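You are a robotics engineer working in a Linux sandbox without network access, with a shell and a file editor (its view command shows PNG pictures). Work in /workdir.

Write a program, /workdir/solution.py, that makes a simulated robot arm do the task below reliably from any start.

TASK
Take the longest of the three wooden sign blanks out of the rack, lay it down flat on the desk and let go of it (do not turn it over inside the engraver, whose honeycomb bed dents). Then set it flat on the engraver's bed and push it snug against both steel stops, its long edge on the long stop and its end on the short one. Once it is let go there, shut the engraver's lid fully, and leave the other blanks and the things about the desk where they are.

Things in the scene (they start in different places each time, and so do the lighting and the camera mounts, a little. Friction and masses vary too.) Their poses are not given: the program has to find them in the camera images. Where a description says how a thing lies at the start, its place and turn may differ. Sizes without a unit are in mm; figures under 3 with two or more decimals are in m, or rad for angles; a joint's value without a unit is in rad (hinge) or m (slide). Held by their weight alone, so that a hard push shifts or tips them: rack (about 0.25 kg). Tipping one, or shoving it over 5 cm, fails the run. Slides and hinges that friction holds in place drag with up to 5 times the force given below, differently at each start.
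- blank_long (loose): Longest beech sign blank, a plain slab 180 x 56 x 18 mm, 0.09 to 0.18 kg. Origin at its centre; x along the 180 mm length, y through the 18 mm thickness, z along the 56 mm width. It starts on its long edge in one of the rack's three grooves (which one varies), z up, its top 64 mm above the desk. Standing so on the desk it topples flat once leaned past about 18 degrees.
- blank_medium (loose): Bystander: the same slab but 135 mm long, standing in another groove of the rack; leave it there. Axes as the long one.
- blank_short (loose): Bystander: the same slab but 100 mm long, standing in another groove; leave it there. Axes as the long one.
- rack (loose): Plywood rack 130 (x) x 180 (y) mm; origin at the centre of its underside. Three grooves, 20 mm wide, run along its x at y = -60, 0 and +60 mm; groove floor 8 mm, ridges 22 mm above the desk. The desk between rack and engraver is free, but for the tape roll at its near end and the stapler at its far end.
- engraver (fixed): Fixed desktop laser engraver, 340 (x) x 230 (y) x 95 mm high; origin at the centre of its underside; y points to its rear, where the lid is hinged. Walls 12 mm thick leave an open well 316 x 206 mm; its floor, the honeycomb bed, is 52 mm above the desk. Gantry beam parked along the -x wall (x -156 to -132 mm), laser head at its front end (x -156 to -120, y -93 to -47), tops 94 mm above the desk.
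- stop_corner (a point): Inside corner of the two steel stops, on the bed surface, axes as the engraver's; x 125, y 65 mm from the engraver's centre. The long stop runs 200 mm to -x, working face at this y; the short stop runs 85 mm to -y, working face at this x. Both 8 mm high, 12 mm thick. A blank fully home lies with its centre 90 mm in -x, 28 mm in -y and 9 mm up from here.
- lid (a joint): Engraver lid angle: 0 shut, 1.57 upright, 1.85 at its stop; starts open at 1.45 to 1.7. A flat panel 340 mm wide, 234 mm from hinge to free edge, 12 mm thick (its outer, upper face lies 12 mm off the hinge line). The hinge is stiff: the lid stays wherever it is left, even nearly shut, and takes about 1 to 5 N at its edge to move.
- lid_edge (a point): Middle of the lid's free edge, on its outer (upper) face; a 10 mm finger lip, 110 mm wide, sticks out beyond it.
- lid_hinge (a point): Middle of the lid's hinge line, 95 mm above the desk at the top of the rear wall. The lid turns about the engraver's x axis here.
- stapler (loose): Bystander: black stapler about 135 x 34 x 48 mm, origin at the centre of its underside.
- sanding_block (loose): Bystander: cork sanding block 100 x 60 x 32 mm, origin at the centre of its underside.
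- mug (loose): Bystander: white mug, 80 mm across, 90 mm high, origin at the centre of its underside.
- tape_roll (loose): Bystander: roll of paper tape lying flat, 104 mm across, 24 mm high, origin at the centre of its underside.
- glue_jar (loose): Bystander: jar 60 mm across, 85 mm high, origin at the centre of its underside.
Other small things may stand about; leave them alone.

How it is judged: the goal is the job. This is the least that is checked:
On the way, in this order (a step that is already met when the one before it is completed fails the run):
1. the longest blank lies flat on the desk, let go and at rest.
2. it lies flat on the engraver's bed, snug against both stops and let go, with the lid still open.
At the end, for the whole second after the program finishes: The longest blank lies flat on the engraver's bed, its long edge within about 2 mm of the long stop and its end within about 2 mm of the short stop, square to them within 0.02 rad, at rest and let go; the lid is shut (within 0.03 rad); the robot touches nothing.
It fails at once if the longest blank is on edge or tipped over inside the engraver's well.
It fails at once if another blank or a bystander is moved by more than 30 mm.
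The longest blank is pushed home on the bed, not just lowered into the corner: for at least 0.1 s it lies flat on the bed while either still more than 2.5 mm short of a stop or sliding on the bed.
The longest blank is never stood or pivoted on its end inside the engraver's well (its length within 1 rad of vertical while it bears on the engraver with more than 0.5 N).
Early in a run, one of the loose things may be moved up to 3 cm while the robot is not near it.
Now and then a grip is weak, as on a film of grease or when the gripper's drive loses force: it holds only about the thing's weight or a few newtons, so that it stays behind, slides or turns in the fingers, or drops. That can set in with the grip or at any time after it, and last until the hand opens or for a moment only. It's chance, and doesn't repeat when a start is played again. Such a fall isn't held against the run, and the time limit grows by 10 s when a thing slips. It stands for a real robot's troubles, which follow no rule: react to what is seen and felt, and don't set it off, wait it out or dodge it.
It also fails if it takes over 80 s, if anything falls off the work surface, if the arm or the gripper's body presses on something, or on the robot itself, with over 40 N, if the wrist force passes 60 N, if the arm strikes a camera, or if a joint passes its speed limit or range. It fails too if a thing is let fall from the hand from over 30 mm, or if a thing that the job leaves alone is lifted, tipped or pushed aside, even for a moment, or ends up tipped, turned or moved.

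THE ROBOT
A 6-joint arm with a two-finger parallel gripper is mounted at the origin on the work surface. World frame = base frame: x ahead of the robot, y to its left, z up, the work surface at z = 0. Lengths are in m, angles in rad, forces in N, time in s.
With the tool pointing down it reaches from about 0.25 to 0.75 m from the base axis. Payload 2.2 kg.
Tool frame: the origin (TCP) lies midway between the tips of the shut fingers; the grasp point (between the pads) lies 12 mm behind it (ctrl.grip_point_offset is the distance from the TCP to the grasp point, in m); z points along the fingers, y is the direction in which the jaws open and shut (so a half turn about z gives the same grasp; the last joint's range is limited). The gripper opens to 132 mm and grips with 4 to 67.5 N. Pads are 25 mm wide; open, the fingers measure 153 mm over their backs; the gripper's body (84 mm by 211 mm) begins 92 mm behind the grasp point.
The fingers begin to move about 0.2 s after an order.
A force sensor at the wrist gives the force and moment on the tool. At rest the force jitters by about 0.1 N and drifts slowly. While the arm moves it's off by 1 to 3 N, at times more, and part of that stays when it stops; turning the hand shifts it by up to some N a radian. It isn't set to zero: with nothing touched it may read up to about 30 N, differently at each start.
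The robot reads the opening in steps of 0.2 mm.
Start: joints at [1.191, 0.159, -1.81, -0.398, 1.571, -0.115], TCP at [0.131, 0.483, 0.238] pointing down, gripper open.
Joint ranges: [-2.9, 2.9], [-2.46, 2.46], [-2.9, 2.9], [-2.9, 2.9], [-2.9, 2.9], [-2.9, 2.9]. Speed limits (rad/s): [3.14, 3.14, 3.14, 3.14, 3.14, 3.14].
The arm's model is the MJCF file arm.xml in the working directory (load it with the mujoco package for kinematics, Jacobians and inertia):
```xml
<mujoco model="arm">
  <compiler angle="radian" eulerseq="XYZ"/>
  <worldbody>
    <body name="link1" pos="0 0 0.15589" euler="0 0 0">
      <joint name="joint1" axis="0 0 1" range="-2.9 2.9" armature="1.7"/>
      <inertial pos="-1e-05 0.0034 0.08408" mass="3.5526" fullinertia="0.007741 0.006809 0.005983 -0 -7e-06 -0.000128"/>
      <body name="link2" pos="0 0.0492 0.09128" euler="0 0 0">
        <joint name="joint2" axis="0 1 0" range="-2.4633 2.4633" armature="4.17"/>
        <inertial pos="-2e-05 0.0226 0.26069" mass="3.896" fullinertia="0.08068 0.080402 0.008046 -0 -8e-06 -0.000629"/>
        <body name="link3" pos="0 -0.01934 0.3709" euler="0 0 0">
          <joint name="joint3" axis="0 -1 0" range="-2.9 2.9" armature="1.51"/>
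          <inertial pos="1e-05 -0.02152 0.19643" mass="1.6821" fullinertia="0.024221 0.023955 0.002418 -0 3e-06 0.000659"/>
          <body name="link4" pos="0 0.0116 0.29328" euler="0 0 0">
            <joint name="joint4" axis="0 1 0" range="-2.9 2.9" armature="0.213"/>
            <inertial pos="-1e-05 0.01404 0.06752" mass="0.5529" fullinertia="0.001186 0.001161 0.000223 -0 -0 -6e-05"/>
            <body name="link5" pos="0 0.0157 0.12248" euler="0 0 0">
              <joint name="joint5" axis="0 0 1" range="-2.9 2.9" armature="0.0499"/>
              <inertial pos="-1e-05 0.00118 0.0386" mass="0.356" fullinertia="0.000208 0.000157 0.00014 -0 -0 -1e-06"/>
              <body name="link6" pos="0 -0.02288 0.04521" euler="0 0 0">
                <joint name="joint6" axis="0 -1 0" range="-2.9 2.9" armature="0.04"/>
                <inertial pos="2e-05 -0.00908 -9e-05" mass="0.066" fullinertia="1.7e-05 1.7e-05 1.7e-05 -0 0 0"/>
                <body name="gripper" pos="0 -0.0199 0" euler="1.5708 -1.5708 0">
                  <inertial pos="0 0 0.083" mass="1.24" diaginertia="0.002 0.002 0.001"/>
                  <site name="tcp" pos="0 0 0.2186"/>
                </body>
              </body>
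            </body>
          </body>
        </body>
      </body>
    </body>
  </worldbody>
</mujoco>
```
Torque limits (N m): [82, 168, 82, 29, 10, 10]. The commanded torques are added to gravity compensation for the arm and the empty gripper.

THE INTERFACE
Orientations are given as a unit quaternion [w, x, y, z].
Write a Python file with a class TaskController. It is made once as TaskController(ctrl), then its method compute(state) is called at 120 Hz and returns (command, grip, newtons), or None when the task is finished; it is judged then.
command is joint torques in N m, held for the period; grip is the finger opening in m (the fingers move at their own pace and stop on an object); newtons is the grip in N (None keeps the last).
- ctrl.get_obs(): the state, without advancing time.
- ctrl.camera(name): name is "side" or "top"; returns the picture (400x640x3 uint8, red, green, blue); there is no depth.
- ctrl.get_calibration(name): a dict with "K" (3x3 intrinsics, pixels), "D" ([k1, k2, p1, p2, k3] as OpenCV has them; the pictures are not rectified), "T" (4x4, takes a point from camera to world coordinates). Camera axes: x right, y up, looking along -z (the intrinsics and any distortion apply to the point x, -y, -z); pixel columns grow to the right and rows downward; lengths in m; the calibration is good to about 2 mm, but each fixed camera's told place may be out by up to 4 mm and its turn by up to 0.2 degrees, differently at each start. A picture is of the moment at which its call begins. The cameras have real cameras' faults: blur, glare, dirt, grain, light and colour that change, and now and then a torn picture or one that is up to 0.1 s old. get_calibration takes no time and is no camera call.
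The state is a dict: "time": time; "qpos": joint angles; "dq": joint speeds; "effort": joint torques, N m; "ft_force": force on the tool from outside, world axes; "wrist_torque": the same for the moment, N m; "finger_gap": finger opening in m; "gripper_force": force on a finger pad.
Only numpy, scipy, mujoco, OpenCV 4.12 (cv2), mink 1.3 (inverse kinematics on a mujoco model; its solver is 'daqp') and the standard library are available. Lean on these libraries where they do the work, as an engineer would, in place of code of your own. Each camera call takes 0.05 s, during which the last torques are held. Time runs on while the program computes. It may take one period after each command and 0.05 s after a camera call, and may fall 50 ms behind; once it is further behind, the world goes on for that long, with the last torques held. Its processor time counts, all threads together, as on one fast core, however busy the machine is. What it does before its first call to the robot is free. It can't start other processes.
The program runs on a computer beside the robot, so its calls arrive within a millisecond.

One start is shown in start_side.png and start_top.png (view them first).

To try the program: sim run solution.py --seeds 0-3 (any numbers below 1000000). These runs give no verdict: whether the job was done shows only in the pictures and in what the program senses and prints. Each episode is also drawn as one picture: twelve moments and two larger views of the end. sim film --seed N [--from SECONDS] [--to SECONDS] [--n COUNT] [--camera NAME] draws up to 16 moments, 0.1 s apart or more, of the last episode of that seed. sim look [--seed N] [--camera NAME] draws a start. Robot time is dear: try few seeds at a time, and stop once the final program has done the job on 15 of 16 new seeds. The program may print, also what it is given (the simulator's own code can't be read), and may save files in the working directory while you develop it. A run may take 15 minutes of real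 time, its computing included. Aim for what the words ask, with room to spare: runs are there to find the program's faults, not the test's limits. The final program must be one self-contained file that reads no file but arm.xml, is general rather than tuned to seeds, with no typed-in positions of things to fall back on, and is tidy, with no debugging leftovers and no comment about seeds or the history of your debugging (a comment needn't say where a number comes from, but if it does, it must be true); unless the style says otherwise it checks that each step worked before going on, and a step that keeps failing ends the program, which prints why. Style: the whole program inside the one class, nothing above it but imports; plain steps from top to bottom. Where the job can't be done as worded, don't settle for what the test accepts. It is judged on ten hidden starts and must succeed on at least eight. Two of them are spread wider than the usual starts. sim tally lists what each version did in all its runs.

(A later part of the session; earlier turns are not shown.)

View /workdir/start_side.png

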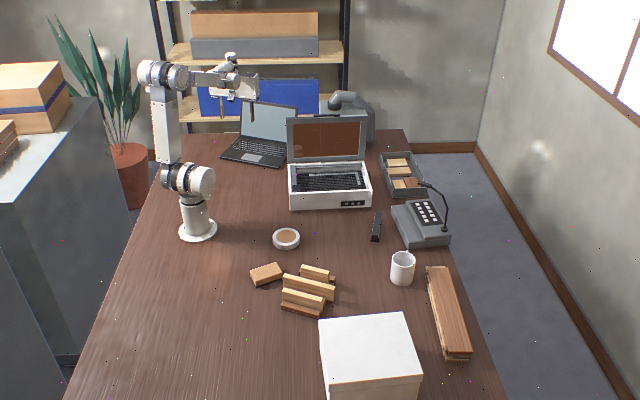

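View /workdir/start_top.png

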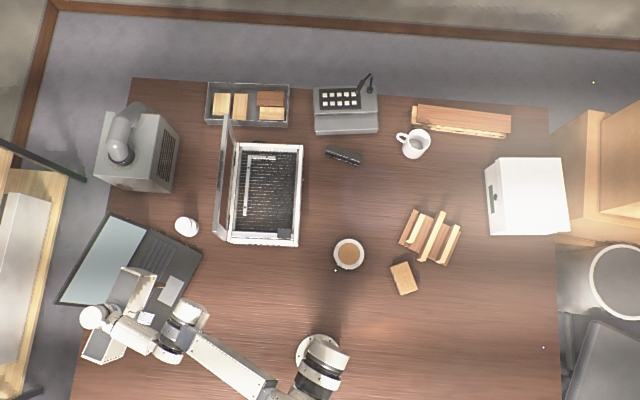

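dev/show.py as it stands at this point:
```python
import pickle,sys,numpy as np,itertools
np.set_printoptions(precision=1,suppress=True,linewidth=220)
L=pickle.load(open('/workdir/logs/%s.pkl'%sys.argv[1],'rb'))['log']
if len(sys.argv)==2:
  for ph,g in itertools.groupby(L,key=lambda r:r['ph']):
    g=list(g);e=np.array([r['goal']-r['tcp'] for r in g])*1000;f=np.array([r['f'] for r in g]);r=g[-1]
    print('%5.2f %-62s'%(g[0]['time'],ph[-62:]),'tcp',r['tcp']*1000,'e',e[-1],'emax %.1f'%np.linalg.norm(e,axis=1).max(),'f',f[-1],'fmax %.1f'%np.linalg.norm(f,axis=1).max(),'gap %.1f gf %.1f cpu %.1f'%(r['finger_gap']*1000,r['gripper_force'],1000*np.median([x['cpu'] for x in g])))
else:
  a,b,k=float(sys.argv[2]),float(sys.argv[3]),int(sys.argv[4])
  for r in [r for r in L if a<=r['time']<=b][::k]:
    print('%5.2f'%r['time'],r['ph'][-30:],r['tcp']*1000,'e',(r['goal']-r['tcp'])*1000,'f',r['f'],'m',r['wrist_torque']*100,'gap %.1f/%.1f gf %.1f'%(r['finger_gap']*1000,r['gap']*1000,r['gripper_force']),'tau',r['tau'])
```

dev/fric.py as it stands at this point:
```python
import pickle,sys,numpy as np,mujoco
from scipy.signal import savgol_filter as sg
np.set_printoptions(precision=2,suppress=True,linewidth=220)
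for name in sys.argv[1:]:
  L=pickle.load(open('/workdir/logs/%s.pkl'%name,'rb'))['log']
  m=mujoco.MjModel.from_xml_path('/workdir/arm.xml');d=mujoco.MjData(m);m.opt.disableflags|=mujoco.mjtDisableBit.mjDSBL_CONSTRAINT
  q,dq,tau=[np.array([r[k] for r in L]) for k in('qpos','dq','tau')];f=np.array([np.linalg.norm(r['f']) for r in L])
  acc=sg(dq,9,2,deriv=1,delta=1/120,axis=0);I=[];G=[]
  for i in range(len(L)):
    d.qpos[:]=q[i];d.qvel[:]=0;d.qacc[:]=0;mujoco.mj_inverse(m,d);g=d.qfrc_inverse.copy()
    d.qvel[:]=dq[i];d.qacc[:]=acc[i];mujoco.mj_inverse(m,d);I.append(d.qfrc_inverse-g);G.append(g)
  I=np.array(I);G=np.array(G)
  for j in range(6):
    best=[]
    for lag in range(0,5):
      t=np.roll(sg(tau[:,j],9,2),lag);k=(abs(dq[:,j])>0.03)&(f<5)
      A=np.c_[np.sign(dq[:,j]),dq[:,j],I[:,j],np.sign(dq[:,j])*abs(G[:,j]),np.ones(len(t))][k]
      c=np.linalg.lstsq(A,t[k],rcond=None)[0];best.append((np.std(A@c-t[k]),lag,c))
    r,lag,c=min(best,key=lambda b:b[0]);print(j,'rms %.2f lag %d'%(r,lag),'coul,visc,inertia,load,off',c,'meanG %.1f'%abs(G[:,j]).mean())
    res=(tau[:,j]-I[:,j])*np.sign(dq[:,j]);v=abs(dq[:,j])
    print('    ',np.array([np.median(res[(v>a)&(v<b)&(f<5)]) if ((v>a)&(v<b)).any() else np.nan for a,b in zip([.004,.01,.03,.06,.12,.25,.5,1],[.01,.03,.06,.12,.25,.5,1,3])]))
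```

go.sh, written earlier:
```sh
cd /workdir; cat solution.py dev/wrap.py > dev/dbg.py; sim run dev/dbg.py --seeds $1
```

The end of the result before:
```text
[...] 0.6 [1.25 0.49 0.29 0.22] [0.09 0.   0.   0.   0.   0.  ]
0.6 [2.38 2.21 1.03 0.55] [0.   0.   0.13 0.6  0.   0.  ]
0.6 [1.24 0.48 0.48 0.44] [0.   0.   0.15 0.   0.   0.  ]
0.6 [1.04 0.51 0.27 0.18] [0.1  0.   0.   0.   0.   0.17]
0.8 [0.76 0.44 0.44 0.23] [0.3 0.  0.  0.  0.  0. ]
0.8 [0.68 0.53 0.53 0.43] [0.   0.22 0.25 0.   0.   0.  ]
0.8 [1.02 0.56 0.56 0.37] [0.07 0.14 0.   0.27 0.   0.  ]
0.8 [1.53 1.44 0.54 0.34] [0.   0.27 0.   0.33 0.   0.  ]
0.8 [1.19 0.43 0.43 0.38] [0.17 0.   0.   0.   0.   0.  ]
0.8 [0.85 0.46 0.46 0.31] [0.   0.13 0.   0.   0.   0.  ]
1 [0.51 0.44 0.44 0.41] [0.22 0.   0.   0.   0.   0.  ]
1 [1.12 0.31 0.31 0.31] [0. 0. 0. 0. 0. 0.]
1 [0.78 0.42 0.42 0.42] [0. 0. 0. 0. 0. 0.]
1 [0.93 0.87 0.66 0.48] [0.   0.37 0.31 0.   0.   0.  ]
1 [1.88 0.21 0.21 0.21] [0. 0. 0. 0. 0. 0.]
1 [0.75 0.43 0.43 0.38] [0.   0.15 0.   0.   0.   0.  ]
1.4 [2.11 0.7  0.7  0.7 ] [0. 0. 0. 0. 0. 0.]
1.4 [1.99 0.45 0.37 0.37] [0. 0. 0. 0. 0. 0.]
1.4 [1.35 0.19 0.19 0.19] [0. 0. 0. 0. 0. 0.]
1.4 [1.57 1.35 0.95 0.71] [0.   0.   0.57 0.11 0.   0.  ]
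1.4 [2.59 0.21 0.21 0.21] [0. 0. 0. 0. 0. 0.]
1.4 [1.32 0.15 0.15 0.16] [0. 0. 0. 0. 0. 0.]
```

```bash
cd /workdir; bash dev/go.sh 1-4
```

```text
seed 1: ran (46.84 s, 1.23 s of it while the program computed)
  peaks (forces smoothed over 0.04 s; joint_speed as a share of its limit): {'wrist_N': 12.49, 'joint_speed': 0.71}
  printed:
      spot [ 0.5521  0.061  -0.03  ] room 0.033 blank [ 0.5268 -0.318  -0.1508] eng [0.5293 0.2496 0.12  ]
      found 17.1 [([0.551, 0.032, -0.036], [0.056, 0.018, 1.223, 1.101]), ([0.542, 0.032, -0.036], [0.056, 0.053, 1.212, 0.266])] desk
      found 26.5 [([0.547, 0.236, 0.119], [0.056, 0.07, 1.182, 1.014]), ([0.543, 0.233, 0.119], [0.056, 0.084, 1.207, 0.312])] bed
      push 1 -7.4  push 0 3.3  push 1 -7.5Done: the blank is home and the lid is shut.
      end 45.3 /workdir/logs/0.20958.pkl
seed 2: ran (47.03 s, 1.27 s of it while the program computed)
  peaks (forces smoothed over 0.04 s; joint_speed as a share of its limit): {'wrist_N': 12.7, 'joint_speed': 0.71}
  printed:
      spot [ 0.555  -0.0836 -0.1   ] room 0.035 blank [ 0.4512 -0.4073 -0.7858] eng [ 0.5243  0.211  -0.1   ]
      found 17.2 [([0.553, -0.119, -0.101], [0.056, 0.018, 1.191, 1.146]), ([0.544, -0.115, -0.101], [0.056, 0.053, 1.21, 0.273])] desk
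      found 26.9 [([0.537, 0.187, -0.101], [0.056, 0.07, 1.163, 1.008]), ([0.545, 0.28, -0.101], [0.018, 0.056, 0.84, 0.805])] bed
      push 1 -1.5  push 0 -4.4  push 1 -1.6Done: the blank is home and the lid is shut.
      end 45.5 /workdir/logs/0.21925.pkl
seed 3: ran (47.72 s, 1.35 s of it while the program computed)
  peaks (forces smoothed over 0.04 s; joint_speed as a share of its limit): {'wrist_N': 11.68, 'joint_speed': 0.71}
  printed:
      spot [0.5335 0.0044 0.02  ] room 0.035 blank [ 0.5566 -0.4201 -0.1558] eng [0.5095 0.204  0.02  ]
      found 17.5 [([0.532, -0.035, 0.014], [0.056, 0.018, 1.219, 1.097]), ([0.526, -0.034, 0.014], [0.056, 0.053, 1.258, 0.241])] desk
      found 26.9 [([0.527, 0.178, 0.024], [0.056, 0.07, 1.182, 1.044]), ([0.531, 0.18, 0.014], [0.056, 0.053, 1.102, 0.595])] bed
      push 1 3.0  push 0 0.4  push 1 3.0Done: the blank is home and the lid is shut.
      end 46.1 /workdir/logs/0.23252.pkl
seed 4: ran (47.74 s, 1.36 s of it while the program computed)
  peaks (forces smoothed over 0.04 s; joint_speed as a share of its limit): {'wrist_N': 12.89, 'joint_speed': 0.78}
  printed:
      spot [ 0.5482  0.018  -0.57  ] room 0.035 blank [ 0.5003 -0.4216 -0.0358] eng [ 0.5523  0.219  -0.12  ]
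      found 17.4 [([0.53, -0.018, -0.576], [0.056, 0.018, 1.158, 1.089]), ([0.525, -0.017, -0.576], [0.056, 0.036, 1.157, 0.07])] desk
      found 26.8 [([0.563, 0.191, -0.126], [0.056, 0.07, 1.129, 1.001]), ([0.567, 0.194, -0.126], [0.056, 0.053, 1.089, 0.577])] bed
      push 1 2.3  push 0 4.1  push 1 2.6Done: the blank is home and the lid is shut.
      end 46.2 /workdir/logs/0.21022.pkl
seed 1 drawn, picture: /workdir/pics/film_65_1.png
seed 2 drawn, picture: /workdir/pics/film_65_2.png
seed 3 drawn, picture: /workdir/pics/film_65_3.png
seed 4 drawn, picture: /workdir/pics/film_65_4.png
4 run
```

```bash
cd /workdir; python3 dev/show.py 0.20958 | grep -v -e tare -e look/look | cut -c1-6,20-190; python3 dev/fric.py 0.20958 0.21925 | grep rms; sim film --seed 1 --from 11.5 --to 16 --n 16 --camera side
```

View /workdir/pics/film_65_1.png

```text
 0.00                                                   tcp [130.7 482.1 237.6] e [-0.  0.  0.] emax 0.0 f [ 0.6 -4.4 -2.1] fmax 5.1 gap 132.3 gf 0.0 cpu 0.0
 0.26 _for_blank/move/follow                            tcp [279.8   0.2 269.7] e [ 0.2 -0.2  0.3] emax 5.5 f [-0.7  0.1 -0. ] fmax 4.3 gap 132.0 gf 0.0 cpu 0.0
 2.33 _blank/move/follow                                tcp [ 526.9 -317.8  134.3] e [-0.1 -0.2 -0.3] emax 5.3 f [-1.2  0.5 -0.2] fmax 4.4 gap 50.0 gf 0.0 cpu 0.0
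 4.59 _blank/lower_empty_hand/move/follow               tcp [ 527.  -317.9   41.1] e [-0.2 -0.1 -0.1] emax 2.0 f [ 0.  -0.2  0.2] fmax 2.0 gap 50.0 gf 0.0 cpu 0.0
 5.52 _blank/grasp                                      tcp [ 525.9 -319.9   40.9] e [0.7 0.3 0.1] emax 0.8 f [ 0.2 -2.4 -0.9] fmax 3.2 gap 18.7 gf 7.7 cpu 0.0
 6.42 _blank/grasp/wait                                 tcp [ 525.9 -320.    40.9] e [0.7 0.4 0.1] emax 0.8 f [-0.4 -2.  -0.6] fmax 3.2 gap 18.2 gf 34.1 cpu 0.0
 6.67 _blank/move/follow                                tcp [ 526.1 -320.    58.6] e [0.4 0.4 0.4] emax 2.3 f [ 0.1  0.3 -0.1] fmax 4.6 gap 18.2 gf 34.0 cpu 0.0
 6.96 _blank/rise/move/follow                           tcp [ 526.3 -320.1  151. ] e [ 0.3  0.5 -0. ] emax 2.7 f [ 0.1 -0.2 -0.9] fmax 3.6 gap 18.2 gf 34.0 cpu 0.0
 7.60 on_desk/move/follow                               tcp [552.2  60.8 151.2] e [-0.1  0.2 -0.2] emax 4.3 f [-0.2 -0.3 -1.5] fmax 3.8 gap 18.2 gf 34.0 cpu 0.0
 9.07 on_desk/set_down/probe                            tcp [552.3  60.8  32.7] e [-0.2  0.2 -0.3] emax 0.9 f [-1.6 -0.3  3.9] fmax 4.2 gap 18.2 gf 34.2 cpu 0.0
11.07 on_desk/release                                   tcp [552.4  60.8  32.5] e [-0.3  0.2 -0.2] emax 0.5 f [ 0.1 -0.1  1. ] fmax 6.9 gap 18.0 gf 34.4 cpu 0.0
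11.16 on_desk/release/await_gap                         tcp [552.4  60.8  32.5] e [-0.3  0.2 -0.2] emax 0.4 f [0.4 0.2 1.3] fmax 1.9 gap 23.7 gf 0.0 cpu 0.0
11.38 on_desk/move/follow                               tcp [552.5  60.8  33. ] e [-0.4  0.2  0. ] emax 0.5 f [ 0.5 -0.   2. ] fmax 2.1 gap 25.8 gf 0.0 cpu 0.1
11.63 over/grasp                                        tcp [552.3  60.8  32.8] e [-0.2  0.1  0.2] emax 0.4 f [ 0.1 -0.6 -0.1] fmax 1.1 gap 18.0 gf 8.0 cpu 0.0
12.13 over/grasp/wait                                   tcp [552.3  60.8  32.8] e [-0.2  0.1  0.2] emax 0.3 f [ 0.1 -0.3 -0.3] fmax 0.6 gap 17.8 gf 34.9 cpu 0.0
12.38 over/follow                                       tcp [551.4  43.9  33.8] e [ 0.1  0.  -0. ] emax 1.6 f [ 0.1  0.1 -1. ] fmax 1.9 gap 17.8 gf 35.0 cpu 0.0
13.48 over/release                                      tcp [551.5  43.9  33.8] e [ 0.1  0.  -0.1] emax 0.2 f [ 0.1 -0.  -0.8] fmax 1.6 gap 74.9 gf 0.2 cpu 0.0
14.55 over/release/await_gap                            tcp [551.5  43.9  33.8] e [ 0.1  0.  -0.1] emax 0.1 f [ 0.1 -0.  -1. ] fmax 1.0 gap 89.8 gf 0.2 cpu 0.0
14.77 over/move/follow                                  tcp [551.   24.3  33.3] e [-0.1 -0.3  0.5] emax 0.8 f [ 0.2  0.2 -0.8] fmax 1.3 gap 92.0 gf 0.0 cpu 0.0
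15.27 over/wait                                         tcp [551.1  24.   33.4] e [-0.1 -0.1  0.3] emax 0.6 f [ 0.1 -0.2 -0.5] fmax 0.9 gap 92.0 gf 0.0 cpu 0.0
15.47 over/move/follow                                  tcp [551.1  24.3 154. ] e [-0.1 -0.4 -0.2] emax 3.2 f [0.1 0.4 0.3] fmax 4.5 gap 92.0 gf 0.0 cpu 0.0
16.07 _for_blank/move/follow                            tcp [280.2   0.2 269.9] e [-0.2 -0.2  0.1] emax 4.7 f [-0.1  0.2 -0. ] fmax 3.4 gap 92.0 gf 0.0 cpu 0.0
17.14 ke_blank/move/follow                              tcp [551.2  32.  118.2] e [ 0.2 -0.1 -0.2] emax 4.8 f [ 0.1 -0.1 -0.2] fmax 3.5 gap 88.1 gf 0.0 cpu 0.0
18.88 ke_blank/lower_empty_hand/move/follow             tcp [551.7  32.    3.2] e [-0.3 -0.1 -0.2] emax 2.0 f [-0.1 -0.1 -0.1] fmax 1.6 gap 88.1 gf 0.0 cpu 0.0
19.98 ke_blank/grasp                                    tcp [551.7  31.8   3.2] e [-0.3 -0.7 -0.2] emax 0.8 f [ 0.1 -0.5 -0.3] fmax 1.0 gap 55.9 gf 8.0 cpu 0.0
20.88 ke_blank/grasp/wait                               tcp [551.7  31.8   3.2] e [-0.3 -0.7 -0.2] emax 0.8 f [ 0.  -0.5 -0.3] fmax 0.7 gap 55.9 gf 35.0 cpu 0.0
21.13 ke_blank/move/follow                              tcp [550.5  31.9  20.4] e [ 0.9 -0.8  0.6] emax 1.8 f [0. 0. 0.] fmax 4.2 gap 55.9 gf 35.0 cpu 0.0
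21.42 ke_blank/rise/move/follow                         tcp [551.4  31.6 121. ] e [-0.  -0.5 -0. ] emax 2.8 f [ 0.6  0.2 -0.7] fmax 3.5 gap 55.9 gf 35.0 cpu 0.0
22.08 ve/follow                                         tcp [547.2 227.6 121.1] e [-0.1  0.  -0.1] emax 3.5 f [-0.   0.3 -0.6] fmax 3.1 gap 55.9 gf 35.0 cpu 0.0
23.18 t_down/probe                                      tcp [547.3 227.6  55.2] e [-0.2 -0.  -0.3] emax 1.0 f [-2.9 -0.9  4.5] fmax 5.4 gap 55.9 gf 35.0 cpu 0.0
24.50 lease                                             tcp [547.3 227.7  55.2] e [-0.2 -0.1 -0.3] emax 0.4 f [-6.3 -1.9 10.4] fmax 12.8 gap 55.9 gf 35.0 cpu 0.0
24.64 lease/await_gap                                   tcp [547.3 227.6  55. ] e [-0.2 -0.  -0.2] emax 0.4 f [-0.  -0.2  0.7] fmax 12.3 gap 68.0 gf 0.0 cpu 0.0
24.88 se/move/follow                                    tcp [547.  227.6 125. ] e [ 0.1  0.1 -0. ] emax 3.3 f [0.5 0.1 2. ] fmax 4.0 gap 70.1 gf 0.0 cpu 0.0
25.35 ok_for_blank/move/follow                          tcp [280.1   0.1 269.8] e [-0.1 -0.1  0.2] emax 5.5 f [-0.1 -0.1  0.8] fmax 3.5 gap 70.1 gf 0.0 cpu 0.0
26.54 h/push/move/follow                                tcp [553.7 184.5 125.3] e [-0.2  0.1 -0.3] emax 3.3 f [1.  0.1 1. ] fmax 4.0 gap 0.5 gf 0.0 cpu 0.0
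28.98 h/push/lower_empty_hand/move/follow               tcp [553.6 184.4  56. ] e [-0.1  0.1  0. ] emax 2.0 f [ 0.2  0.1 -0.2] fmax 2.0 gap 0.5 gf 0.0 cpu 0.0
29.70 h/push/probe                                      tcp [546.9 240.8  56. ] e [-0.5  2.2 -0. ] emax 2.3 f [-3.4 -9.4  5.1] fmax 11.2 gap 0.5 gf 4.4 cpu 0.0
31.03 h/push/wait                                       tcp [547.  240.8  56. ] e [-0.5  2.3 -0. ] emax 2.3 f [-1.4 -6.1  2.8] fmax 11.7 gap 0.5 gf 3.0 cpu 0.0
31.18 h/push/move/follow                                tcp [547.3 236.4  55.5] e [-0.1 -0.3  0.5] emax 2.3 f [ 0.3 -2.7 -0.1] fmax 6.9 gap 0.5 gf 0.0 cpu 0.0
31.32 h/push/rise/move/follow                           tcp [547.  236.5  84.1] e [ 0.3 -0.5 -0.1] emax 2.4 f [-0.4  0.1  1.5] fmax 2.9 gap 0.5 gf 0.0 cpu 0.0
31.62 h/push/move/follow                                tcp [425.3 274.2  84. ] e [0.  0.2 0. ] emax 3.3 f [-0.5 -0.3 -0.1] fmax 3.2 gap 0.5 gf 0.0 cpu 0.0
32.39 h/push/lower_empty_hand/move/follow               tcp [425.6 274.3  55.8] e [-0.3  0.1  0.2] emax 2.2 f [-0.2  0.  -1.8] fmax 3.0 gap 0.5 gf 0.0 cpu 0.0
32.83 h/push/probe                                      tcp [463.2 278.8  55.8] e [0.4 0.2 0.2] emax 0.9 f [-8.  -3.   5.4] fmax 10.2 gap 0.5 gf 4.7 cpu 0.0
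34.12 h/push/wait                                       tcp [463.1 278.9  55.8] e [0.4 0.1 0.2] emax 0.5 f [-8.1 -3.4  6.4] fmax 16.3 gap 0.5 gf 4.3 cpu 0.0
34.27 h/push/move/follow                                tcp [457.2 277.7  55.9] e [-0.5  0.4  0.1] emax 1.4 f [-2.6 -0.2 -0.4] fmax 10.9 gap 0.5 gf 0.0 cpu 0.0
34.42 h/push/rise/move/follow                           tcp [457.1 277.6  84.4] e [-0.4  0.6 -0.4] emax 2.1 f [ 0.1 -0.2  1.5] fmax 3.5 gap 0.5 gf 0.0 cpu 0.0
34.71 h/push/move/follow                                tcp [566.7 233.4  84.1] e [-0.1 -0.3 -0.1] emax 3.5 f [ 0.3 -0.3 -0.2] fmax 3.3 gap 0.5 gf 0.0 cpu 0.0
35.47 h/push/lower_empty_hand/move/follow               tcp [566.4 233.3  55.7] e [ 0.2 -0.2  0.3] emax 1.9 f [ 0.  -0.1 -1.5] fmax 3.7 gap 0.5 gf 0.0 cpu 0.0
35.91 h/push/probe                                      tcp [565.6 243.   56.1] e [-0.5  2.3 -0.1] emax 2.3 f [-3.3 -9.2  4.9] fmax 10.9 gap 0.5 gf 4.2 cpu 0.0
36.46 h/push/wait                                       tcp [565.7 243.   56.1] e [-0.5  2.3 -0.1] emax 2.4 f [-1.  -6.2  2. ] fmax 11.5 gap 0.5 gf 2.8 cpu 0.0
36.61 h/push/move/follow                                tcp [566.1 238.6  55.6] e [-0.2 -0.3  0.4] emax 2.3 f [ 0.8 -2.9 -0.2] fmax 6.6 gap 0.5 gf 0.0 cpu 0.0
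36.75 /move/follow                                      tcp [565.8 238.7 125.1] e [ 0.2 -0.3 -0.1] emax 3.1 f [ 0.6 -0.2  0.6] fmax 4.0 gap 0.5 gf 0.0 cpu 0.0
37.21 /follow                                           tcp [419.9 447.5 286.6] e [-0.   0.4 -0.2] emax 4.7 f [ 0.1 -0.3 -0.9] fmax 3.9 gap 0.5 gf 0.0 cpu 0.0
39.73 ow                                                tcp [454.4 160.7 117.7] e [ 0.1 -0.3 -0.3] emax 3.0 f [-0.5 -1.8  2.4] fmax 7.8 gap 0.5 gf 1.3 cpu 0.0
43.73 e                                                 tcp [454.5 160.5 107. ] e [-0.  -0.1 -0.2] emax 0.6 f [-4.4 -3.9 10.3] fmax 11.8 gap 0.5 gf 5.8 cpu 0.0
44.68 /move/follow                                      tcp [454.2 160.6 175. ] e [ 0.2 -0.2  0. ] emax 3.7 f [ 0.2 -0.   0.9] fmax 17.9 gap 0.5 gf 0.0 cpu 0.0
45.14                                                   tcp [454.2 160.6 174.9] e [ 0.3 -0.2  0.1] emax 0.4 f [-0.3 -0.2 -0.4] fmax 1.3 gap 0.5 gf 0.0 cpu 0.0
0 rms 0.38 lag 0 coul,visc,inertia,load,off [5.41 6.02 1.02 0.   0.1 ] meanG 0.0
1 rms 0.74 lag 1 coul,visc,inertia,load,off [ 9.5  12.76  1.    0.08 -0.12] meanG 19.8
2 rms 0.42 lag 1 coul,visc,inertia,load,off [4.66 3.82 1.   0.05 0.04] meanG 10.1
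3 rms 0.18 lag 1 coul,visc,inertia,load,off [ 1.33  1.01  0.98  0.06 -0.02] meanG 3.1
4 rms 0.08 lag 2 coul,visc,inertia,load,off [0.56 0.5  0.85 0.2  0.03] meanG 0.1
5 rms 0.01 lag 1 coul,visc,inertia,load,off [ 0.7   0.47  1.05 53.88 -0.  ] meanG 0.0
0 rms 0.50 lag 0 coul,visc,inertia,load,off [5.5  5.95 1.02 0.   0.03] meanG 0.0
1 rms 0.78 lag 1 coul,visc,inertia,load,off [ 9.55 12.74  1.    0.08 -0.19] meanG 19.5
2 rms 0.41 lag 1 coul,visc,inertia,load,off [4.64 3.87 1.01 0.05 0.08] meanG 10.1
3 rms 0.18 lag 1 coul,visc,inertia,load,off [ 1.35  1.    0.98  0.06 -0.05] meanG 3.1
4 rms 0.07 lag 2 coul,visc,inertia,load,off [0.56 0.5  0.87 0.24 0.04] meanG 0.1
5 rms 0.02 lag 1 coul,visc,inertia,load,off [   0.7     0.46    1.05 -154.76   -0.  ] meanG 0.0
picture: /workdir/pics/part_0_1.png
```

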